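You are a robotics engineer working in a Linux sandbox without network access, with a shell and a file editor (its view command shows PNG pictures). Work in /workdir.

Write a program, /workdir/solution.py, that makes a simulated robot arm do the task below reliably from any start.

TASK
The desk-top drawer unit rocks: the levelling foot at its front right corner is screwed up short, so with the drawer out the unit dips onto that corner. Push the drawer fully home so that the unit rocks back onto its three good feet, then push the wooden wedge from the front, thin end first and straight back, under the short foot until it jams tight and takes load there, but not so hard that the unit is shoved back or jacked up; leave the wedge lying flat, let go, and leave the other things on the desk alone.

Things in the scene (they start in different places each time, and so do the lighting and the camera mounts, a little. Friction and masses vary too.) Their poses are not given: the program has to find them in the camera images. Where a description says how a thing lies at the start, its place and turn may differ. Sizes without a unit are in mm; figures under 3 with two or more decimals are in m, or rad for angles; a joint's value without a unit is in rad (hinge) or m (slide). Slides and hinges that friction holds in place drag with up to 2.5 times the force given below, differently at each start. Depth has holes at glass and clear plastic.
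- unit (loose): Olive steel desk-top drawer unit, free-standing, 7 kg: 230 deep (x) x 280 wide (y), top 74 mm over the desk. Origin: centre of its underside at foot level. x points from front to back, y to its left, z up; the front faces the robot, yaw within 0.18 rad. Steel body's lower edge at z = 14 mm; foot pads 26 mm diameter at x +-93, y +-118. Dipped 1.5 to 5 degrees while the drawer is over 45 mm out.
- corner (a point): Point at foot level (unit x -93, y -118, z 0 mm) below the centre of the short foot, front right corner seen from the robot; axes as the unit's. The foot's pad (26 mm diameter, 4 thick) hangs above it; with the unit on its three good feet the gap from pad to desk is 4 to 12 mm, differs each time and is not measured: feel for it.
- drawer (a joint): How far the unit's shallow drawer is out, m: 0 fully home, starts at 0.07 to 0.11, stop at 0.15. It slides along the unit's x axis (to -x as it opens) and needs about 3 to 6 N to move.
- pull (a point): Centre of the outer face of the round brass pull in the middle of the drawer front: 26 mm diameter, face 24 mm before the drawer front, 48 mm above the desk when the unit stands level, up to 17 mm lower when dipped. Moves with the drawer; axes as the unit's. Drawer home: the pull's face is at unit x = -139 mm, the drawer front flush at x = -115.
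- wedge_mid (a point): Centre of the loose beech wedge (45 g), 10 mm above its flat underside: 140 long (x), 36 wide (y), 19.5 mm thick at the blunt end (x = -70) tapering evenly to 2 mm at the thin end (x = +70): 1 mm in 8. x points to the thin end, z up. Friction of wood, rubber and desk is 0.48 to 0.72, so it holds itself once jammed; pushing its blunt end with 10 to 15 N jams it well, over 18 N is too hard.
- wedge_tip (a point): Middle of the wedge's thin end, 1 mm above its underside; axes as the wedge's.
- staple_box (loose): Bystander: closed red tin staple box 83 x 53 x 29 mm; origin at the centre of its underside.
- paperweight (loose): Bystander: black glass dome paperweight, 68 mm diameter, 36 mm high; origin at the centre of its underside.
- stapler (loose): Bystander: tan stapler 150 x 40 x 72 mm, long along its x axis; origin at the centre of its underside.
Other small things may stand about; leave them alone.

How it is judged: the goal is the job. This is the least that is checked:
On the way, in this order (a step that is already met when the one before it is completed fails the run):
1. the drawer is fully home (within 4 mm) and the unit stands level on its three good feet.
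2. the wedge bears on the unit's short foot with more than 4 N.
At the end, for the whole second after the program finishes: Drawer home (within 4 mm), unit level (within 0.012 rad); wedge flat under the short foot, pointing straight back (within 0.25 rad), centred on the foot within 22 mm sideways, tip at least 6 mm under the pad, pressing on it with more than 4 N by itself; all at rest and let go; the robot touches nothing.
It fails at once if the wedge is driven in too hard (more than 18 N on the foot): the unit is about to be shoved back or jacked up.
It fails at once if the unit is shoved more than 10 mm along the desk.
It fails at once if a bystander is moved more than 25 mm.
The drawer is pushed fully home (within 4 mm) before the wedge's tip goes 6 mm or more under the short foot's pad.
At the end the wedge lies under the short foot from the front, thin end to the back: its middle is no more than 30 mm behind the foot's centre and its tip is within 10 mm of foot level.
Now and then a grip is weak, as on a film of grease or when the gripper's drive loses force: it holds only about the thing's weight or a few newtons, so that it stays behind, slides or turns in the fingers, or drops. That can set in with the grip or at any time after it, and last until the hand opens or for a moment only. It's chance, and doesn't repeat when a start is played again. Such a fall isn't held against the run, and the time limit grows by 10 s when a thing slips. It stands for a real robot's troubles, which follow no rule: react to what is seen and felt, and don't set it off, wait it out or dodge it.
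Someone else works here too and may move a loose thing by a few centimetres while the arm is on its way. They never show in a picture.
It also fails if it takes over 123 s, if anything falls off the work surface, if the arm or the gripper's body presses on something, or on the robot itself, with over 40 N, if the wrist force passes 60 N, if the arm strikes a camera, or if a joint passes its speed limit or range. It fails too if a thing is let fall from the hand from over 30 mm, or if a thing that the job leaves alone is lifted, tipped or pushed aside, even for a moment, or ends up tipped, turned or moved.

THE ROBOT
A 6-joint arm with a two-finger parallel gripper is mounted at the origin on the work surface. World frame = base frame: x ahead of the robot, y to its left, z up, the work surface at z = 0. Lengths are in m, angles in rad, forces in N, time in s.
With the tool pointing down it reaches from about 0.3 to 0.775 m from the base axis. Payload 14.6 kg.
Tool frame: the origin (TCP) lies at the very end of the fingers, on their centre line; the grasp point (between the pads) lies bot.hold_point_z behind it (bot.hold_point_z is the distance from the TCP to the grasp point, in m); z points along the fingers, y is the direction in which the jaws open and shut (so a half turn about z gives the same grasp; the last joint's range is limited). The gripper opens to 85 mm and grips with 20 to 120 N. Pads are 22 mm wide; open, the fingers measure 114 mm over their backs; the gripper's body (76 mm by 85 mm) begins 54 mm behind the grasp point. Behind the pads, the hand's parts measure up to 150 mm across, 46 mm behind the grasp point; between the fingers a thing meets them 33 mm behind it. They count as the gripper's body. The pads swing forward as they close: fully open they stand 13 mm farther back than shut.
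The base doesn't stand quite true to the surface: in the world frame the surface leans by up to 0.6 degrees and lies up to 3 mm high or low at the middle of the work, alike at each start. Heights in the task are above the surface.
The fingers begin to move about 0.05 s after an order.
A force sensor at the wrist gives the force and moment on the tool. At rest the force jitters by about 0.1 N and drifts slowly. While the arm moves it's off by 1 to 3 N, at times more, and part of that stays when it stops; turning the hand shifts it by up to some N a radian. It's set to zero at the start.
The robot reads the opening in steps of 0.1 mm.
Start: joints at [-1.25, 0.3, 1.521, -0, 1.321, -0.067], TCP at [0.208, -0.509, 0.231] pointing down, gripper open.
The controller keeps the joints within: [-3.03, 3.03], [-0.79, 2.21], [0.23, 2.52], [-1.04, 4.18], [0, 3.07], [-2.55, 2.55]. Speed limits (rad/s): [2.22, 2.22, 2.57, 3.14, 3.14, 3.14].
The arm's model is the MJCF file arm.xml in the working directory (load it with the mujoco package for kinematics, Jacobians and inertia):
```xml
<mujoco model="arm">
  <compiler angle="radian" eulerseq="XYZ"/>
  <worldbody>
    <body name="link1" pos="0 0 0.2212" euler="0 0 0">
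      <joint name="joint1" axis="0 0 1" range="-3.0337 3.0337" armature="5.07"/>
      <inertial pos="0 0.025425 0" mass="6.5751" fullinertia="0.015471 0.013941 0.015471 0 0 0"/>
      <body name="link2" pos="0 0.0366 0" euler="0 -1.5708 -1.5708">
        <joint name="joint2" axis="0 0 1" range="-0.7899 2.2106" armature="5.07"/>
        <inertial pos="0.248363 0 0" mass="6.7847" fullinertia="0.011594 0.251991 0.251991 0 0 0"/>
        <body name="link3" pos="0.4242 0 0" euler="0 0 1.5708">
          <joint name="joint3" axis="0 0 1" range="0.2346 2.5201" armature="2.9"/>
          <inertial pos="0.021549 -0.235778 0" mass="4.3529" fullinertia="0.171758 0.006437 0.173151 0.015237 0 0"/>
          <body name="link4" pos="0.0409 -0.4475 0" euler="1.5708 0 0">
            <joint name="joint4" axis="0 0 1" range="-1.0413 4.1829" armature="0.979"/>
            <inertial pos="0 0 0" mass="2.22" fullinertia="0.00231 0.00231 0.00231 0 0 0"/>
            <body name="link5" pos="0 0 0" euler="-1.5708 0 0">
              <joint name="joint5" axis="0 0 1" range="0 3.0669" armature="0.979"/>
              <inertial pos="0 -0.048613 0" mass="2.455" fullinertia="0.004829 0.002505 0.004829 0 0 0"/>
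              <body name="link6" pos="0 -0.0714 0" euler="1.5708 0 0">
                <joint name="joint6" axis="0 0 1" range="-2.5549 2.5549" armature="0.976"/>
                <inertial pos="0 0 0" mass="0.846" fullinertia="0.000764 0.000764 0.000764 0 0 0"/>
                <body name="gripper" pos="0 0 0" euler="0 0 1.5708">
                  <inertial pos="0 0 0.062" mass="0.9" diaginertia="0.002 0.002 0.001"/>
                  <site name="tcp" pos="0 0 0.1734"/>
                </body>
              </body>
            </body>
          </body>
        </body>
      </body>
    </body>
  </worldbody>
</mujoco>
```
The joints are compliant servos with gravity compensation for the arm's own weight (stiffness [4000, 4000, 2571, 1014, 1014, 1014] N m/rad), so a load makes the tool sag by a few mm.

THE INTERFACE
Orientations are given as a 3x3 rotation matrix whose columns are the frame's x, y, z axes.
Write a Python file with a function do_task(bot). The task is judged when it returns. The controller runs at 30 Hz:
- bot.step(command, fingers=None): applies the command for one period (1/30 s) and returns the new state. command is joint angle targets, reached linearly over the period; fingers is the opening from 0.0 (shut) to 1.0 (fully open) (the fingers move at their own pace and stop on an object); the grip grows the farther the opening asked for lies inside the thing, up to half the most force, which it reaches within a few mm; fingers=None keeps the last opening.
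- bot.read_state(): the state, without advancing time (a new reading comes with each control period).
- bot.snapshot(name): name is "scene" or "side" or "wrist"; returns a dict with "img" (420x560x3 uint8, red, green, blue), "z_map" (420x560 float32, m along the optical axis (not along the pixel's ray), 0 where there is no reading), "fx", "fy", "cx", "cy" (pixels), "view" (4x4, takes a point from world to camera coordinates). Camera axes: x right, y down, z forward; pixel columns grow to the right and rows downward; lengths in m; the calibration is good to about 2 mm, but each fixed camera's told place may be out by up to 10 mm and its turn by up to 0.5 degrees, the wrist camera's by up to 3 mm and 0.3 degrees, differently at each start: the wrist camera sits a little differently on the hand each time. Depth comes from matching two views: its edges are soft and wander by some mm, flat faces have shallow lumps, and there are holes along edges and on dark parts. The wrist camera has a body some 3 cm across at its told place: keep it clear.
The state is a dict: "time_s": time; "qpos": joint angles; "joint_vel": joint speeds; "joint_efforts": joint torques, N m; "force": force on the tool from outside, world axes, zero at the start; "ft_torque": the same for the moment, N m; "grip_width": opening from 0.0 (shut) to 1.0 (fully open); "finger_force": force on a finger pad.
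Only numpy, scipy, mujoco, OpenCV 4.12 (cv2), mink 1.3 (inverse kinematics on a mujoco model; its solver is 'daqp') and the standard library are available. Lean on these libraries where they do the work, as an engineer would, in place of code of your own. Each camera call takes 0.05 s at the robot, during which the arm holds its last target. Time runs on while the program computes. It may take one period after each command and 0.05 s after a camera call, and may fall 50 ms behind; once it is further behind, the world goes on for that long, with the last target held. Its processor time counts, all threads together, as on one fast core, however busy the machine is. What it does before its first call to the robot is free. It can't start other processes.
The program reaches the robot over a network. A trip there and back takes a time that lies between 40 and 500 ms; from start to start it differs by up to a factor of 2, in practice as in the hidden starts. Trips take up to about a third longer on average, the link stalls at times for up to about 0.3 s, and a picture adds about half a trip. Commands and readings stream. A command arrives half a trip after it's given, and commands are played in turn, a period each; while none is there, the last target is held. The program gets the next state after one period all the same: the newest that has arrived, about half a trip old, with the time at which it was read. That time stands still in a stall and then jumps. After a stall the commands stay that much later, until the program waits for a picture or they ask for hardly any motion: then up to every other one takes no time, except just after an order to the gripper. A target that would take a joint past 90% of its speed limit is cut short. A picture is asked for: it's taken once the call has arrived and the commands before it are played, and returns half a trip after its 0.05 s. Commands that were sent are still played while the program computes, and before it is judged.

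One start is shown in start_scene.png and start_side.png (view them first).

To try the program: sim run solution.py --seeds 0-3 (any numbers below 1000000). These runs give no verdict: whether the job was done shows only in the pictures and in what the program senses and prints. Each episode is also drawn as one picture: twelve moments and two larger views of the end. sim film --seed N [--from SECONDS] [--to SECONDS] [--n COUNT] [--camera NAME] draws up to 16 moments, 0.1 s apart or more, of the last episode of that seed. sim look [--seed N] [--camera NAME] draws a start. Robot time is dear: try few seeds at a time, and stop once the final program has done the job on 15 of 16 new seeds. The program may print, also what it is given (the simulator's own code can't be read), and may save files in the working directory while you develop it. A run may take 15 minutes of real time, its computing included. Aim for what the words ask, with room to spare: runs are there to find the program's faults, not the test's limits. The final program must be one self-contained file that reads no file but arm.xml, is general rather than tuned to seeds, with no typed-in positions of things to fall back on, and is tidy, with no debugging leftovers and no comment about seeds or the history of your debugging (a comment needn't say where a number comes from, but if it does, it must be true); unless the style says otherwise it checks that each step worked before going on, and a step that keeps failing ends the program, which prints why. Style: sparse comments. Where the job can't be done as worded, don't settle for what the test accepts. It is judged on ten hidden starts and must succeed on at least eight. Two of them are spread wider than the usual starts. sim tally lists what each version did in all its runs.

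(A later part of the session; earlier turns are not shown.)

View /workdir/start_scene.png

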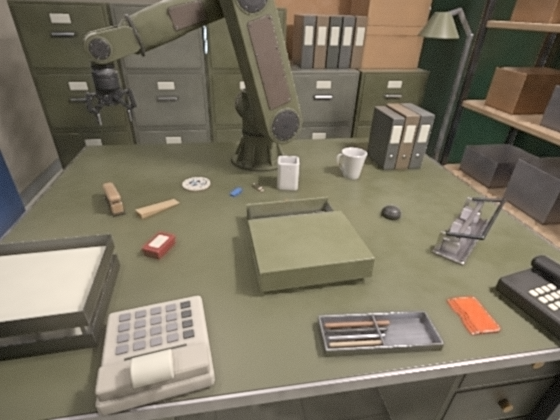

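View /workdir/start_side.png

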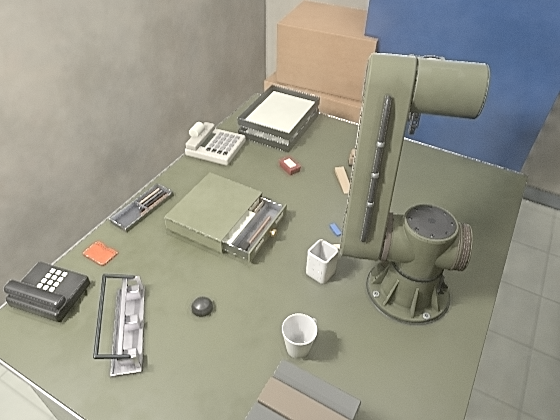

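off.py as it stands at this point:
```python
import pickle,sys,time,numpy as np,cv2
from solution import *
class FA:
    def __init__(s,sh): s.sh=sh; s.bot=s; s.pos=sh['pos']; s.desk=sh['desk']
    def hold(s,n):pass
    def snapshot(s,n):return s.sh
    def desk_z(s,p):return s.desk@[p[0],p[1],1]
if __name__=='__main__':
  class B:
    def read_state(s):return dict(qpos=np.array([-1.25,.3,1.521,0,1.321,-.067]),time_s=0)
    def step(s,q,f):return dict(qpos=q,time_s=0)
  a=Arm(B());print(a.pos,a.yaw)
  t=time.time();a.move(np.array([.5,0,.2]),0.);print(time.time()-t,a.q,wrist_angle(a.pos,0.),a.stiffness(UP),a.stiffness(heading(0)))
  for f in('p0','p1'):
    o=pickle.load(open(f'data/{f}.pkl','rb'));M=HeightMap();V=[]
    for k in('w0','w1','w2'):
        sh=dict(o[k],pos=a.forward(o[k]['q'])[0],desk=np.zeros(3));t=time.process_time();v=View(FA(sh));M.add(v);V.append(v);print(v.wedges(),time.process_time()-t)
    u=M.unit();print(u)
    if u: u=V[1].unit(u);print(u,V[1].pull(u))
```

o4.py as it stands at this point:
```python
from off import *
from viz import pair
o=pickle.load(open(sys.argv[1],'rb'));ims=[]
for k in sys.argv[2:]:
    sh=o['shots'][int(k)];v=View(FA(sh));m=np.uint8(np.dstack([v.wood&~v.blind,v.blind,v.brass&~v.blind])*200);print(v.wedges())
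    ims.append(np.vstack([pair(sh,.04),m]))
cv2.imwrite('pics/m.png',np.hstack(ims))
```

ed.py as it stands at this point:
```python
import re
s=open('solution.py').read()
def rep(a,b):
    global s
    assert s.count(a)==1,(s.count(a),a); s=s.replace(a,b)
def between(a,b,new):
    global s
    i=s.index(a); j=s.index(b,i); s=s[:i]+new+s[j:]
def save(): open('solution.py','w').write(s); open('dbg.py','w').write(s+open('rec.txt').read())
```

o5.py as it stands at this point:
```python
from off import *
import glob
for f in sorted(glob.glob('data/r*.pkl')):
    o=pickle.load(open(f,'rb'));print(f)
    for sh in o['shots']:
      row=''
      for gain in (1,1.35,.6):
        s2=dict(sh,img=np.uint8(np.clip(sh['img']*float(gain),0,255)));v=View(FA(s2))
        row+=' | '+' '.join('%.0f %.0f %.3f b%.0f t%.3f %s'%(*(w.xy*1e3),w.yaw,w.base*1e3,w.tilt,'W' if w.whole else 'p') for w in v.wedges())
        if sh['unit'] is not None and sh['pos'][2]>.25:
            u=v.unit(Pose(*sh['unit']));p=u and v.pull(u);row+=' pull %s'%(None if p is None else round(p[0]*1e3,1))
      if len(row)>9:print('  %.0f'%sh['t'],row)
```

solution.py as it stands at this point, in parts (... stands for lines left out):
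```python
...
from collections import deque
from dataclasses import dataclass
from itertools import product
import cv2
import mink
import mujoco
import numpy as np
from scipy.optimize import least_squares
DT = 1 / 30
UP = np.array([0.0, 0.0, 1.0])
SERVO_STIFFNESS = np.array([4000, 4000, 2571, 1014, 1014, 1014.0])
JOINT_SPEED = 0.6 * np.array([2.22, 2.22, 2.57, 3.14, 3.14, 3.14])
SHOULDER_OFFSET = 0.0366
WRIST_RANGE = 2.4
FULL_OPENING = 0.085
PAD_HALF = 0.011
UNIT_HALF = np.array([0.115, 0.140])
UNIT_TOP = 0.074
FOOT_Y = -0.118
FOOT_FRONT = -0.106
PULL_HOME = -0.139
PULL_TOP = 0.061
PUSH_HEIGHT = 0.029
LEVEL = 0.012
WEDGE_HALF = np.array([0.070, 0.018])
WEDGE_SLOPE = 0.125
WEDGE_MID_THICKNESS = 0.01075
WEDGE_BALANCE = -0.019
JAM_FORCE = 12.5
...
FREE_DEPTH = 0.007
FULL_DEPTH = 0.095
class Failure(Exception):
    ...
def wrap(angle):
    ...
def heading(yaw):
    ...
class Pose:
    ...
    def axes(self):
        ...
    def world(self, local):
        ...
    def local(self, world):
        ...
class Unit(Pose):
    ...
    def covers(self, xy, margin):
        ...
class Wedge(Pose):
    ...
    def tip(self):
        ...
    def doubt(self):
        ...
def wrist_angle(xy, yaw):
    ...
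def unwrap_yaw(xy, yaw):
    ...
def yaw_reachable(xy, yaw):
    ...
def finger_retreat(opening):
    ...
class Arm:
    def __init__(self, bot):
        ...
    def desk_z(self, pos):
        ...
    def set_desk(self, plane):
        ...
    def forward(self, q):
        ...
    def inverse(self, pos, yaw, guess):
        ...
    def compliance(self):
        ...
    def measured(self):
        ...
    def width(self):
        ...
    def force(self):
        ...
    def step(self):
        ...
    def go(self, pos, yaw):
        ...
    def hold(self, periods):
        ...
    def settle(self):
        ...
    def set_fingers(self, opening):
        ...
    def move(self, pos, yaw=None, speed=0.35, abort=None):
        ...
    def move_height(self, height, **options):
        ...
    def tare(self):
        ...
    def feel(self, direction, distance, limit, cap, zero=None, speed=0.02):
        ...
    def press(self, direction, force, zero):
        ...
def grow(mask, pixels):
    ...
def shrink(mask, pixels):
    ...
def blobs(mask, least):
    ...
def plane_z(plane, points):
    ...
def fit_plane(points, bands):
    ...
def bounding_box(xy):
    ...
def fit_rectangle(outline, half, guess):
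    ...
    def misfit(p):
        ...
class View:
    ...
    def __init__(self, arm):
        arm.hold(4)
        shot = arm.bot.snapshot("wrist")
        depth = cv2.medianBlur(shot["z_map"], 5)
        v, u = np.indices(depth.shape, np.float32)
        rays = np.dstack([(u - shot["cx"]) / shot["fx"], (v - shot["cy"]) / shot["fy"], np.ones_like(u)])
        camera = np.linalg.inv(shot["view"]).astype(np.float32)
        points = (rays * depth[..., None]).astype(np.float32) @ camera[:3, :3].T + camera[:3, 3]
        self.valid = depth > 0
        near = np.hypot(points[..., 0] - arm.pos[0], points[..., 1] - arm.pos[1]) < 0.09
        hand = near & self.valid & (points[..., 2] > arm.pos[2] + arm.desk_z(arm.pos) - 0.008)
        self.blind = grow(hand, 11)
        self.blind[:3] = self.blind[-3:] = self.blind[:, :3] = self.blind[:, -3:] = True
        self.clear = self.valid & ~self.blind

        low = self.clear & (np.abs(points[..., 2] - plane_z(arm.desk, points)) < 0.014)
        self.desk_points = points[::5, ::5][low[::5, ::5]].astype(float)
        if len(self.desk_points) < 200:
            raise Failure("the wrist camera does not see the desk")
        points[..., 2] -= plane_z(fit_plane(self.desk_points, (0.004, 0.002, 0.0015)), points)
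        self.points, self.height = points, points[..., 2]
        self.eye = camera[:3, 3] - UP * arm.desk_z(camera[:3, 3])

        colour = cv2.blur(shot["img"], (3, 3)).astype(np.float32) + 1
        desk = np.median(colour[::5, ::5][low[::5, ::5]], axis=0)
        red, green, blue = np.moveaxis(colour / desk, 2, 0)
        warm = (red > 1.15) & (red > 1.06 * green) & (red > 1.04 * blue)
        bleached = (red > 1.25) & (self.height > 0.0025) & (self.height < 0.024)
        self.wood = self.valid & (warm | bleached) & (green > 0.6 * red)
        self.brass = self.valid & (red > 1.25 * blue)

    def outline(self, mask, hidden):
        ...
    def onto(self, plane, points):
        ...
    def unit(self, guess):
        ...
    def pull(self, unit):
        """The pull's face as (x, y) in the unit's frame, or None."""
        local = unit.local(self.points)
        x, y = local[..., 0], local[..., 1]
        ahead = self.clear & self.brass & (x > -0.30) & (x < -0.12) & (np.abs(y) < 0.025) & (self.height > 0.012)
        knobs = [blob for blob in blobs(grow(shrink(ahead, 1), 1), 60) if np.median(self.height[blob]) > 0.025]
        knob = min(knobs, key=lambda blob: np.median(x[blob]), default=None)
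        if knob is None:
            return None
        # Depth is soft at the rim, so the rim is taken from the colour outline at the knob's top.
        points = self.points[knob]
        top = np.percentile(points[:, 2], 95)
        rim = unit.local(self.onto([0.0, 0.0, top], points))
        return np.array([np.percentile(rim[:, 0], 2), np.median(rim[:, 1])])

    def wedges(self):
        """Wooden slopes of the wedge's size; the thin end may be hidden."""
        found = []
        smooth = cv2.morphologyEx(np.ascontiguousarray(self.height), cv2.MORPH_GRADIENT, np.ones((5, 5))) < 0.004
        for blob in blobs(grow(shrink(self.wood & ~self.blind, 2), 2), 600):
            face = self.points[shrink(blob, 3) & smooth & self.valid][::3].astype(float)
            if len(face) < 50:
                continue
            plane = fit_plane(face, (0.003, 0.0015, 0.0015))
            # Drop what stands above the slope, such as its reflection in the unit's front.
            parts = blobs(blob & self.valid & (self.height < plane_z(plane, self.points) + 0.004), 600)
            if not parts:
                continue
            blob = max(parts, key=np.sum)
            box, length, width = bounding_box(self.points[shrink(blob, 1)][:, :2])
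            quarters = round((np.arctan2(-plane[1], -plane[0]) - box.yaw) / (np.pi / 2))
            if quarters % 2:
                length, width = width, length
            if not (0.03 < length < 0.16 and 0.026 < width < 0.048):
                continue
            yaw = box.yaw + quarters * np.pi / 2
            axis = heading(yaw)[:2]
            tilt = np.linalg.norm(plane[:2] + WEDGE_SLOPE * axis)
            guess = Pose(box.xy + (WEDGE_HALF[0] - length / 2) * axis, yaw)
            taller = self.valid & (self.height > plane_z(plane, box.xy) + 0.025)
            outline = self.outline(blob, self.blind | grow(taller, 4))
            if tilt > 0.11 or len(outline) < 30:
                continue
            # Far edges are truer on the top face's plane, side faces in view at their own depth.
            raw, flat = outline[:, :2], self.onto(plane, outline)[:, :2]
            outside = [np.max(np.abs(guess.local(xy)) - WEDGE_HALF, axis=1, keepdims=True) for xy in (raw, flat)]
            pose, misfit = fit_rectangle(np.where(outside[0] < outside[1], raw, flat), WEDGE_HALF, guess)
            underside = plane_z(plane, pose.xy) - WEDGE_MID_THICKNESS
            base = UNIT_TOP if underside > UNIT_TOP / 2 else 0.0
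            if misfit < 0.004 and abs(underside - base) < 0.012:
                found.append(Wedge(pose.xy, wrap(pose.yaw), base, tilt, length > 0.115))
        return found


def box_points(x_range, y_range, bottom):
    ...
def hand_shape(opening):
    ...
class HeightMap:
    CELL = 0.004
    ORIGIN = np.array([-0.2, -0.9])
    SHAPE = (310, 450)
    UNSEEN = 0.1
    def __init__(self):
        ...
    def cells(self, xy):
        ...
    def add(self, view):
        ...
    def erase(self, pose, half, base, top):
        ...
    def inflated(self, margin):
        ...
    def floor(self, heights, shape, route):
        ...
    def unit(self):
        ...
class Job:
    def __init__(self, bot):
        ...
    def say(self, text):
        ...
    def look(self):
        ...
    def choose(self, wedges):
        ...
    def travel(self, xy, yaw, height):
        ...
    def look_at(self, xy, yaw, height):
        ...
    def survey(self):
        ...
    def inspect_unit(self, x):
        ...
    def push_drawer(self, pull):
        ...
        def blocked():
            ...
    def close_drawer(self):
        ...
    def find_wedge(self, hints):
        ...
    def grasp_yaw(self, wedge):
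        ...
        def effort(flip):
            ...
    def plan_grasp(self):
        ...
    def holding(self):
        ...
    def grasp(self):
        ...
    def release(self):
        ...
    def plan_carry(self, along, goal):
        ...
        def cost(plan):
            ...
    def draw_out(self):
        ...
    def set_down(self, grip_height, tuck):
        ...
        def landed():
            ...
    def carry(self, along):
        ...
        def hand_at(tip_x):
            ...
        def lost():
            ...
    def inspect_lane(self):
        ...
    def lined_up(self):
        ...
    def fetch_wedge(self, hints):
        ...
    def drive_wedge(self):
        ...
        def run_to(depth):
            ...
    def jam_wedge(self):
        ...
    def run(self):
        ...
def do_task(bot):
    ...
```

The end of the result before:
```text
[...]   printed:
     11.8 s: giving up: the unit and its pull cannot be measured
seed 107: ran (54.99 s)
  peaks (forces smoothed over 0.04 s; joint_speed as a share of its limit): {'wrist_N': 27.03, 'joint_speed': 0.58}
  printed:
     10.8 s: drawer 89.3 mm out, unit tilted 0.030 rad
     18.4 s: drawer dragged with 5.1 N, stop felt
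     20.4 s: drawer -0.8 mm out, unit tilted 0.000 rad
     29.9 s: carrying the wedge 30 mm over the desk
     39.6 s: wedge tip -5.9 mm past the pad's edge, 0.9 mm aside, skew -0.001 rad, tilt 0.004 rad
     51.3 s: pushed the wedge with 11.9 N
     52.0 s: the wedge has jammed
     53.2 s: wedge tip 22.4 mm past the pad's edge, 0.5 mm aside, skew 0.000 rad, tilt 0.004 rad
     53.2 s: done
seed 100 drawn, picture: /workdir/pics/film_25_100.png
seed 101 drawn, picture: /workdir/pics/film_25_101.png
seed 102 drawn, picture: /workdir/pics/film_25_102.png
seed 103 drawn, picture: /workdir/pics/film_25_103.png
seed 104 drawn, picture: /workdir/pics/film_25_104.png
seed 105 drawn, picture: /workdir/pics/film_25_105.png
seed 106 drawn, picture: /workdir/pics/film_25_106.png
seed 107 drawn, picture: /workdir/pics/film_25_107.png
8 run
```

```bash
cd /workdir; sim run dbg.py --seeds 105-106
```

View /workdir/pics/film_25_106.png

```text
seed 105: ran (57.24 s, 0.08 s of it while the program computed)
  peaks (forces smoothed over 0.04 s; joint_speed as a share of its limit): {'wrist_N': 25.9, 'joint_speed': 0.55}; upsets: ['wedge was moved 29 mm at 22.6 s']
  printed:
     10.8 s: drawer 86.7 mm out, unit tilted 0.037 rad
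     19.0 s: drawer dragged with 4.9 N, stop felt
     21.0 s: drawer -0.1 mm out, unit tilted 0.000 rad
     29.3 s: carrying the wedge 33 mm over the desk
     39.5 s: wedge tip -5.0 mm past the pad's edge, -0.7 mm aside, skew 0.008 rad, tilt 0.003 rad
     53.5 s: pushed the wedge with 12.1 N
     54.1 s: the wedge has jammed
     55.4 s: wedge tip 32.1 mm past the pad's edge, -2.0 mm aside, skew -0.005 rad, tilt 0.004 rad
     55.4 s: done
    data/r37092.pkl
seed 106: ran (13.61 s)
  peaks (forces smoothed over 0.04 s; joint_speed as a share of its limit): {'wrist_N': 17.11, 'joint_speed': 0.44}
  printed:
     11.8 s: giving up: the unit and its pull cannot be measured
    data/r73070.pkl
seed 105 drawn, picture: /workdir/pics/film_27_105.png
seed 106 drawn, picture: /workdir/pics/film_27_106.png
2 run
```

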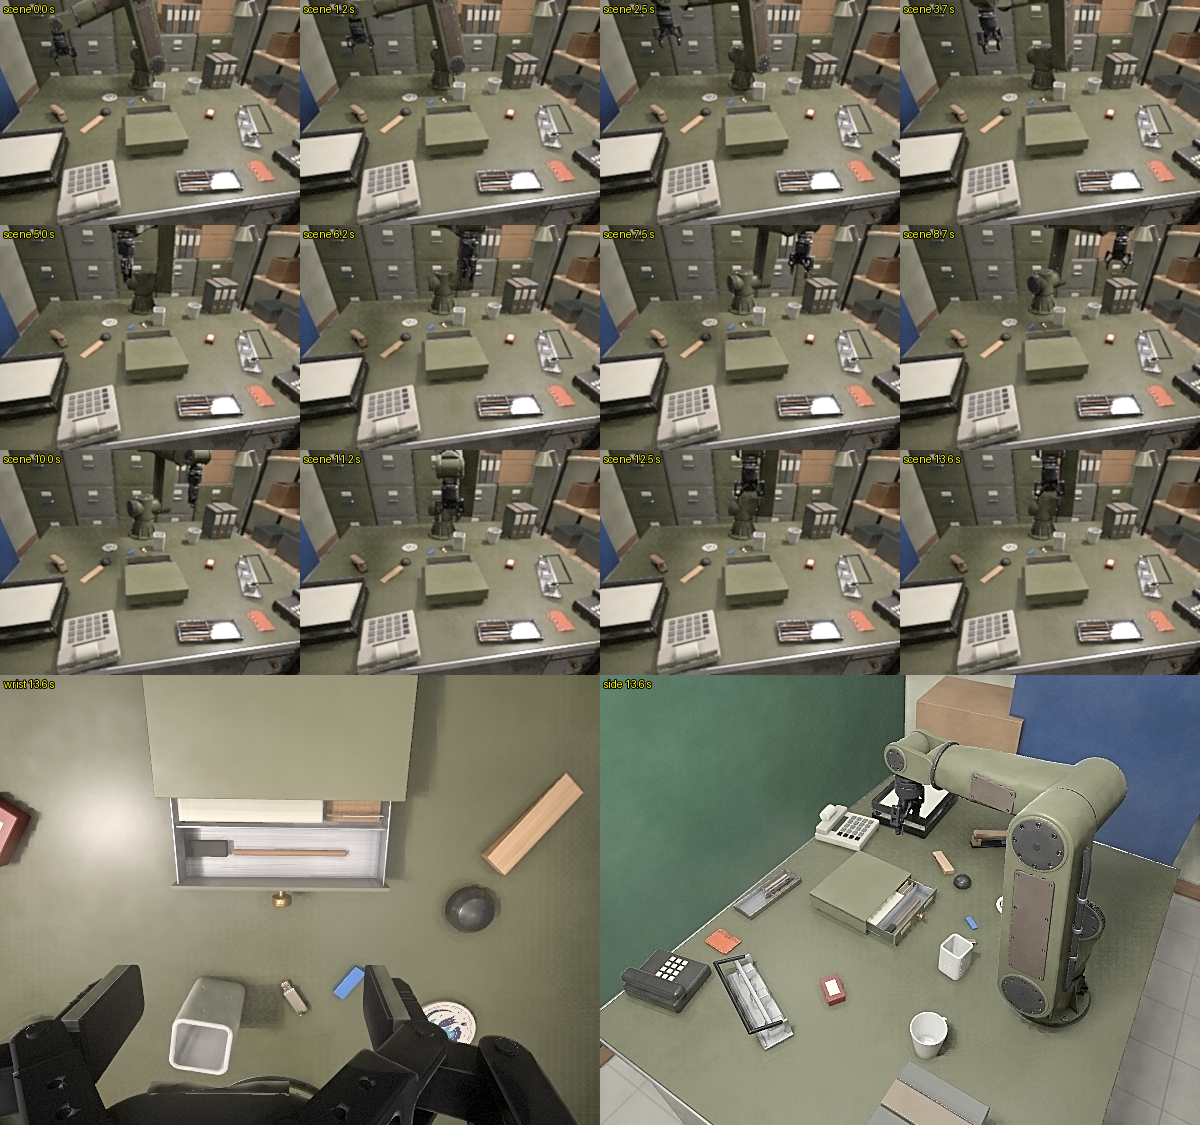

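```bash
cd /workdir; cat > o6.py <<'E'
from off import *
o=pickle.load(open('data/r73070.pkl','rb'))
for sh in o['shots'][-2:]:
    v=View(FA(sh));u=v.unit(Pose(*sh['unit']));print(sh['unit'],u)
    if u:
        l=u.local(v.points);x,y=l[...,0],l[...,1]
        a=v.clear&v.brass&(x>-.3)&(x<-.12)&(abs(y)<.025)&(v.height>.012);print(a.sum(),[(b.sum(),np.median(v.height[b]),np.median(x[b])) for b in blobs(grow(shrink(a,1),1),10)],v.pull(u))
E
python o6.py; python o4.py data/r73070.pkl -2 -1
```

View /workdir/pics/m.png

```text
(array([ 0.684, -0.028]), np.float64(0.0)) Unit(xy=array([ 0.68564356, -0.02616992]), yaw=np.float64(-0.013413480033530103), tilt=np.float64(0.03459868984747515))
77 [(np.int64(10), np.float32(0.051500946), np.float64(-0.23880604939397942)), (np.int64(59), np.float32(0.05312824), np.float64(-0.24555156069308998))] None
(array([ 0.684, -0.028]), np.float64(0.0)) Unit(xy=array([ 0.68606336, -0.02534651]), yaw=np.float64(-0.011260746505137906), tilt=np.float64(0.033579120770943986))
22 [(np.int64(15), np.float32(0.05071481), np.float64(-0.23840814702486418))] None
[Wedge(xy=array([ 0.53430848, -0.35141664]), yaw=np.float64(-0.7306114341023493), base=0.0, tilt=np.float64(0.0038335734372372562), whole=False)]
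[Wedge(xy=array([ 0.5338   , -0.3501696]), yaw=np.float64(-0.7267389481332285), base=0.0, tilt=np.float64(0.009716999766377132), whole=True)]
```

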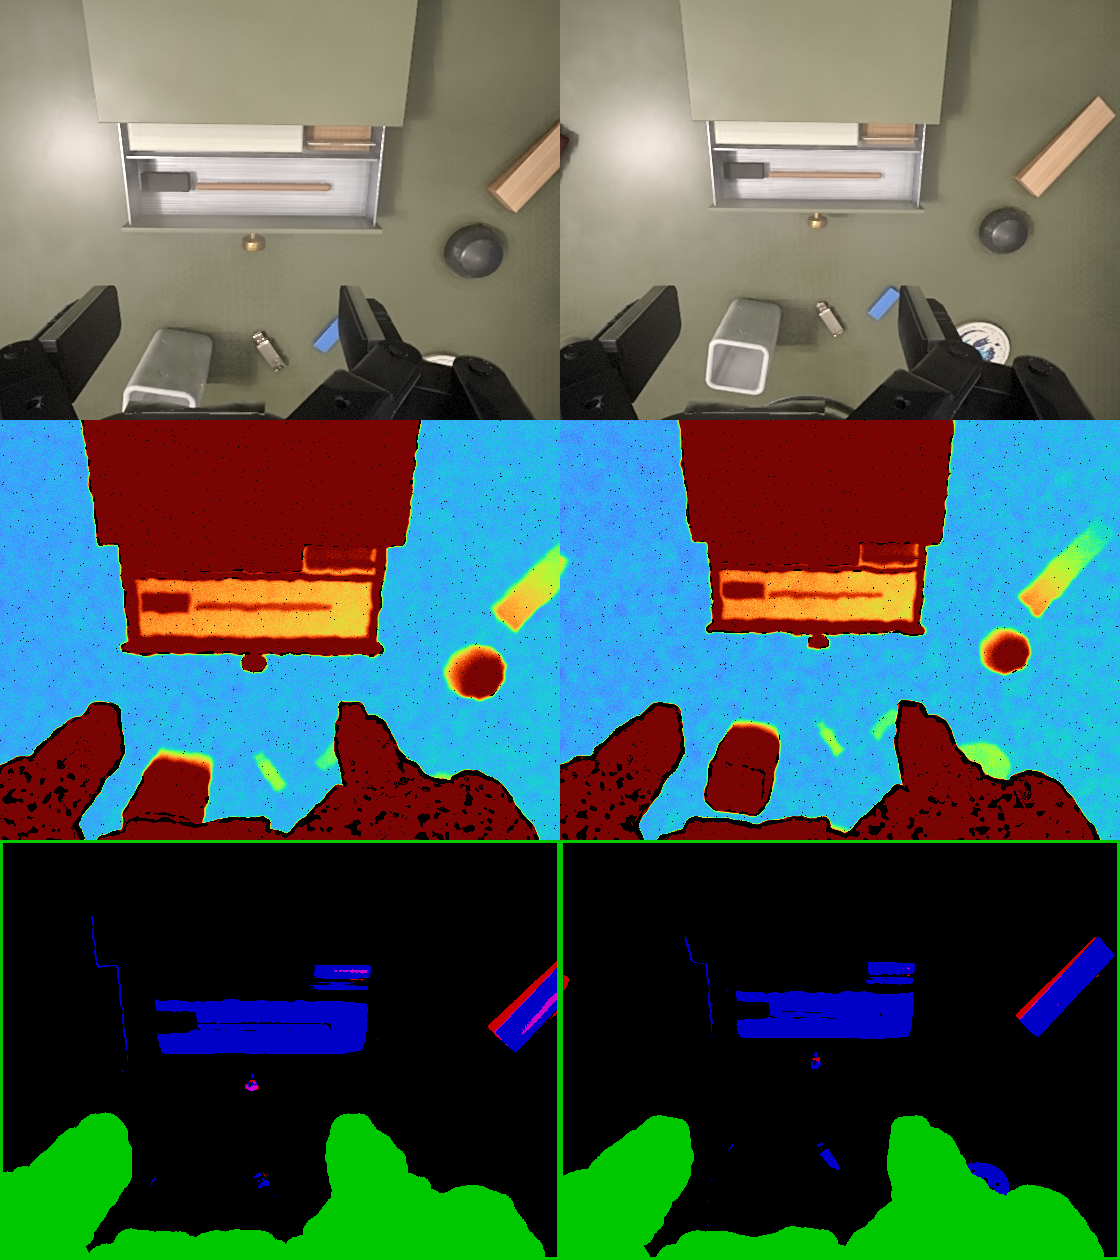

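```bash
cd /workdir; cat > e8.py <<'E'
from ed import *
between("        local = unit.local(self.points)\n        x, y","    def wedges",'''        local = unit.local(self.points)
        x, y = local[..., 0], local[..., 1]
        corridor = self.clear & (x > -0.30) & (x < -0.10) & (np.abs(y) < 0.022)
        parts = blobs(corridor & (self.height > 0.033), 40)
        parts = [part for part in parts if x[part].min() < -0.12 and self.height[part].max() < UNIT_TOP + 0.015]
        if not parts:
            return None
        front = min(np.percentile(x[part], 1) for part in parts)
        knob = corridor & (x > front - 0.02) & (x < front + 0.016)
        top = np.percentile(self.height[knob & (self.height > 0.033)], 85)
        # Depth is soft at the rim: the true outline lies where it has fallen halfway.
        rim = unit.local(self.onto([0.0, 0.0, top], self.points[knob & (self.height > top / 2)]))
        return np.array([np.percentile(rim[:, 0], 4), np.median(rim[:, 1])])

''')
rep("        self.brass = self.valid & (red > 1.25 * blue)\n","")
rep("""        bleached = (red > 1.25) & (self.height > 0.0025) & (self.height < 0.024)
        self.wood = self.valid & (warm | bleached) & (green > 0.6 * red)
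""","""        self.thin = self.valid & (self.height > 0.0025) & (self.height < 0.024)
        self.wood = self.valid & (warm | (self.thin & (red > 1.25))) & (green > 0.6 * red)
""")
rep("""    def wedges(self):
        \"\"\"Wooden slopes of the wedge's size; the thin end may be hidden.\"\"\"
""","""    def wedges(self):
        \"\"\"Likely wedges by colour and shape, or by shape alone if the light hides the colour.\"\"\"
        return self.slopes(self.wood) or self.slopes(grow(shrink(self.thin, 5), 5))

    def slopes(self, mask):
        \"\"\"Slopes of the wedge's size within the mask; the thin end may be hidden.\"\"\"
""")
rep("shrink(self.wood & ~self.blind","shrink(mask & ~self.blind")
save()
E
python e8.py; cat > o5.py <<'E'
from off import *
import glob
for f in sorted(glob.glob('data/r*.pkl')):
    o=pickle.load(open(f,'rb'));print(f)
    for sh in o['shots']:
        row='';v=View(FA(sh))
        for W in (v.slopes(v.wood),v.slopes(grow(shrink(v.thin,5),5))):
          row+=' | '+' '.join('%.0f %.0f %.3f t%.3f %s'%(*(w.xy*1e3),w.yaw,w.tilt,'W' if w.whole else 'p') for w in W)
        if sh['unit'] is not None and sh['pos'][2]>.25:
            u=v.unit(Pose(*sh['unit']));p=u and v.pull(u);row+=' pull %s'%(None if p is None else np.round(p*1e3,1))
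        if len(row)>6:print('  %.0f'%sh['t'],row)
E
python o5.py
```

```text
data/r00000.pkl
  4  | 630 -290 1.234 t0.003 W | 630 -294 1.248 t0.004 W
  10  |  |  pull [-236.1   -2.9]
  22  | 648 -228 1.236 t0.006 p | 648 -229 1.232 t0.007 p pull [-140.6   -0.6]
  24  | 646 -298 1.229 t0.004 W | 646 -301 1.231 t0.004 W
  25  | 646 -298 1.229 t0.001 W | 645 -301 1.228 t0.001 W
  43  | 473 -72 -0.152 t0.001 W | 472 -72 -0.149 t0.002 W
  67  | 541 -82 -0.145 t0.002 p | 540 -83 -0.148 t0.002 p
data/r05584.pkl
  6  | 479 299 2.560 t0.012 W | 480 299 2.538 t0.013 W
  8  | 481 298 2.551 t0.007 W | 494 291 2.550 t0.007 W
  10  |  |  pull [-222.9   -1.5]
  19  | 478 304 2.571 t0.015 p | 479 303 2.572 t0.013 p pull [-138.9   -0.6]
  21  | 481 299 2.551 t0.000 W | 485 297 2.556 t0.000 W
  23  | 481 300 2.551 t0.001 W | 484 298 2.550 t0.000 W
  44  | 495 -115 0.165 t0.002 W | 494 -117 0.162 t0.003 W
  73  | 542 -108 0.163 t0.001 p | 541 -109 0.157 t0.001 p
data/r19564.pkl
  2  | 373 -327 1.369 t0.008 W | 373 -333 1.366 t0.007 W
  3  | 373 -328 1.367 t0.004 W | 372 -335 1.358 t0.004 W
  5  | 373 -330 1.367 t0.019 W | 374 -332 1.379 t0.019 W
  6  | 389 -257 1.380 t0.010 p | 391 -260 1.339 t0.012 p
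  11  | 391 -245 1.377 t0.034 p | 392 -250 1.340 t0.033 p pull [-230.2   -1.9]
  21  | 388 -256 1.376 t0.016 p | 388 -255 1.396 t0.014 p pull [-1.404e+02 -1.000e-01]
  24  | 374 -330 1.366 t0.006 W | 374 -332 1.365 t0.005 W
  25  | 374 -330 1.368 t0.002 W | 374 -333 1.372 t0.001 W
  41  | 491 -75 0.075 t0.003 W | 490 -76 0.078 t0.002 W
  42  | 491 -75 0.073 t0.001 W | 489 -76 0.070 t0.002 W
  44  | 491 -76 0.076 t0.001 W | 490 -76 0.073 t0.002 W
  63  | 492 -80 -0.134 t0.004 W | 492 -81 -0.117 t0.001 W
  79  | 525 -83 -0.125 t0.006 p | 524 -84 -0.127 t0.004 p 269 -263 0.718 t0.110 p
data/r25337.pkl
  3  | 582 -304 2.621 t0.017 W | 585 -306 2.618 t0.013 W
  5  | 542 -281 2.626 t0.008 p | 546 -283 2.614 t0.004 p
  10  |  |  pull [-223.8   -1.6]
  19  |  |  pull [-139.3   -0.3]
  21  | 583 -301 2.618 t0.001 W | 584 -303 2.624 t0.002 W
  23  | 583 -302 2.621 t0.001 W | 584 -303 2.627 t0.002 W
  38  | 434 92 -0.095 t0.002 W | 432 93 -0.090 t0.001 W
  60  | 517 84 -0.101 t0.007 p | 516 85 -0.099 t0.014 p
  72  | 517 84 -0.106 t0.007 p | 516 84 -0.134 t0.005 p
data/r27906.pkl
  6  | 528 295 -0.605 t0.015 W | 523 298 -0.607 t0.015 W
  8  | 529 295 -0.606 t0.006 W | 528 297 -0.605 t0.007 W
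  10  |  |  pull [-214.9   -2.4]
  19  |  |  pull [-138.9   -0.2]
  21  | 515 318 -0.604 t0.001 W | 514 319 -0.603 t0.002 W
  23  | 516 318 -0.607 t0.002 W | 515 318 -0.602 t0.002 W
  40  | 517 -186 0.039 t0.007 p | 515 -186 0.033 t0.003 W
  58  | 567 -184 0.037 t0.007 p | 565 -184 0.046 t0.001 p
data/r37092.pkl
  5  | 505 -13 -1.645 t0.101 p | 
  7  | 493 393 0.624 t0.011 W | 491 392 0.618 t0.011 W
  9  | 494 393 0.626 t0.004 W | 491 392 0.617 t0.010 W
  11  | 490 390 0.626 t0.003 W |  pull [-227.1   -1.8]
  21  |  | 487 388 0.618 t0.004 W pull [-140.    -1.1]
  23  | 515 409 0.626 t0.005 W | 513 407 0.627 t0.005 W
  24  | 515 409 0.623 t0.002 W | 512 407 0.624 t0.004 W
  40  | 492 15 0.013 t0.003 W | 492 14 0.004 t0.004 W
  55  | 529 14 -0.002 t0.004 p | 528 14 0.002 t0.001 p
data/r38087.pkl
  2  | 429 -338 -1.293 t0.003 W | 428 -336 -1.289 t0.006 W
  4  | 427 -339 -1.293 t0.005 W | 427 -337 -1.301 t0.003 W
  5  | 425 -338 -1.283 t0.024 W | 426 -338 -1.284 t0.030 W
  10  |  |  pull [-212.5   -2. ]
  20  |  |  pull [-138.8    0.4]
  22  | 427 -339 -1.290 t0.000 W | 426 -338 -1.299 t0.001 W
  23  | 427 -340 -1.290 t0.002 W | 426 -338 -1.289 t0.005 W
  38  | 475 46 -0.077 t0.002 W | 470 46 -0.080 t0.003 W
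  58  | 537 41 -0.079 t0.002 p | 536 40 -0.091 t0.002 p
data/r61828.pkl
  4  | 513 -147 -1.754 t0.077 p | 
  8  | 501 456 -0.608 t0.017 W | 500 458 -0.598 t0.017 W
  11  |  |  pull [-251.3   -4. ]
  23  |  |  pull [-138.7   -0.5]
  25  | 501 457 -0.612 t0.006 W | 501 458 -0.599 t0.004 W
  27  | 501 458 -0.610 t0.001 W | 500 458 -0.612 t0.001 W
  46  | 507 -109 -0.049 t0.005 W | 506 -109 -0.052 t0.002 W
  71  | 574 -112 -0.041 t0.006 p | 573 -111 -0.039 t0.005 p
  84  | 574 -112 -0.045 t0.010 p | 573 -112 -0.046 t0.013 p
data/r63416.pkl
  8  | 621 278 3.019 t0.012 W | 626 278 3.031 t0.012 W
  9  | 554 286 3.020 t0.018 p | 
  11  |  |  pull [-245.1   -2.2]
  22  | 619 280 3.013 t0.022 W | 622 279 3.013 t0.018 W pull [-138.6    0.6]
  24  | 628 294 3.019 t0.005 W | 630 294 3.029 t0.002 W
  26  | 629 294 3.020 t0.001 W | 630 294 3.021 t0.003 W
  37  | 449 -32 -1.037 t0.005 W | 449 -30 -1.034 t0.005 W
  39  | 448 -32 -1.036 t0.000 W | 448 -31 -1.034 t0.003 W
  49  | 447 -33 -1.041 t0.005 W | 447 -31 -1.043 t0.005 W
  51  | 447 -33 -1.037 t0.003 W | 447 -32 -1.032 t0.000 W
  70  | 499 -115 0.099 t0.005 W | 498 -114 0.102 t0.007 W
  91  | 551 -110 0.103 t0.003 p | 550 -109 0.092 t0.002 p
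data/r68794.pkl
  3  | 588 -283 -2.917 t0.005 W | 592 -283 -2.917 t0.002 W
  5  | 537 -296 -2.901 t0.027 p | 537 -299 -2.873 t0.036 p
  10  |  |  pull [-244.1   -1.8]
  20  |  |  pull [-138.4   -0.3]
  22  | 588 -282 -2.917 t0.005 W | 590 -282 -2.916 t0.002 W
  23  | 589 -282 -2.915 t0.003 W | 590 -283 -2.915 t0.002 W
  44  | 478 -55 -0.184 t0.003 W | 478 -55 -0.177 t0.002 W
  77  | 563 -69 -0.184 t0.004 p | 562 -69 -0.178 t0.003 p
data/r73070.pkl
  3  | 534 -351 -0.728 t0.009 W | 533 -349 -0.728 t0.011 W
  5  | 533 -351 -0.730 t0.013 p | 533 -350 -0.707 t0.011 p
  11  | 534 -351 -0.731 t0.004 p | 534 -350 -0.706 t0.005 p pull [-248.2   -1.4]
  12  | 534 -350 -0.727 t0.010 W | 534 -350 -0.709 t0.008 W pull [-248.5   -3.2]
data/r81424.pkl
  7  | 599 293 -2.977 t0.012 W | 605 294 -2.971 t0.021 W
  9  | 541 284 -2.974 t0.012 p | 538 283 -2.958 t0.018 p
  11  |  |  pull [-239.6   -4.2]
  21  |  |  pull [-138.6    0.2]
  23  | 580 280 -2.978 t0.004 W | 582 279 -2.978 t0.001 W
  24  | 580 280 -2.970 t0.004 W | 581 279 -2.969 t0.003 W
  31  | 580 279 -2.972 t0.003 W | 581 278 -2.969 t0.004 W
  33  | 580 279 -2.963 t0.004 W | 581 278 -2.964 t0.000 W
  43  | 453 -70 -0.870 t0.001 W | 452 -69 -0.866 t0.002 W
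  44  | 452 -70 -0.873 t0.001 W | 453 -70 -0.865 t0.003 W
  61  | 491 -151 0.094 t0.006 W | 486 -151 0.099 t0.004 W
  85  | 572 -142 0.109 t0.010 p | 571 -142 0.117 t0.012 p
```

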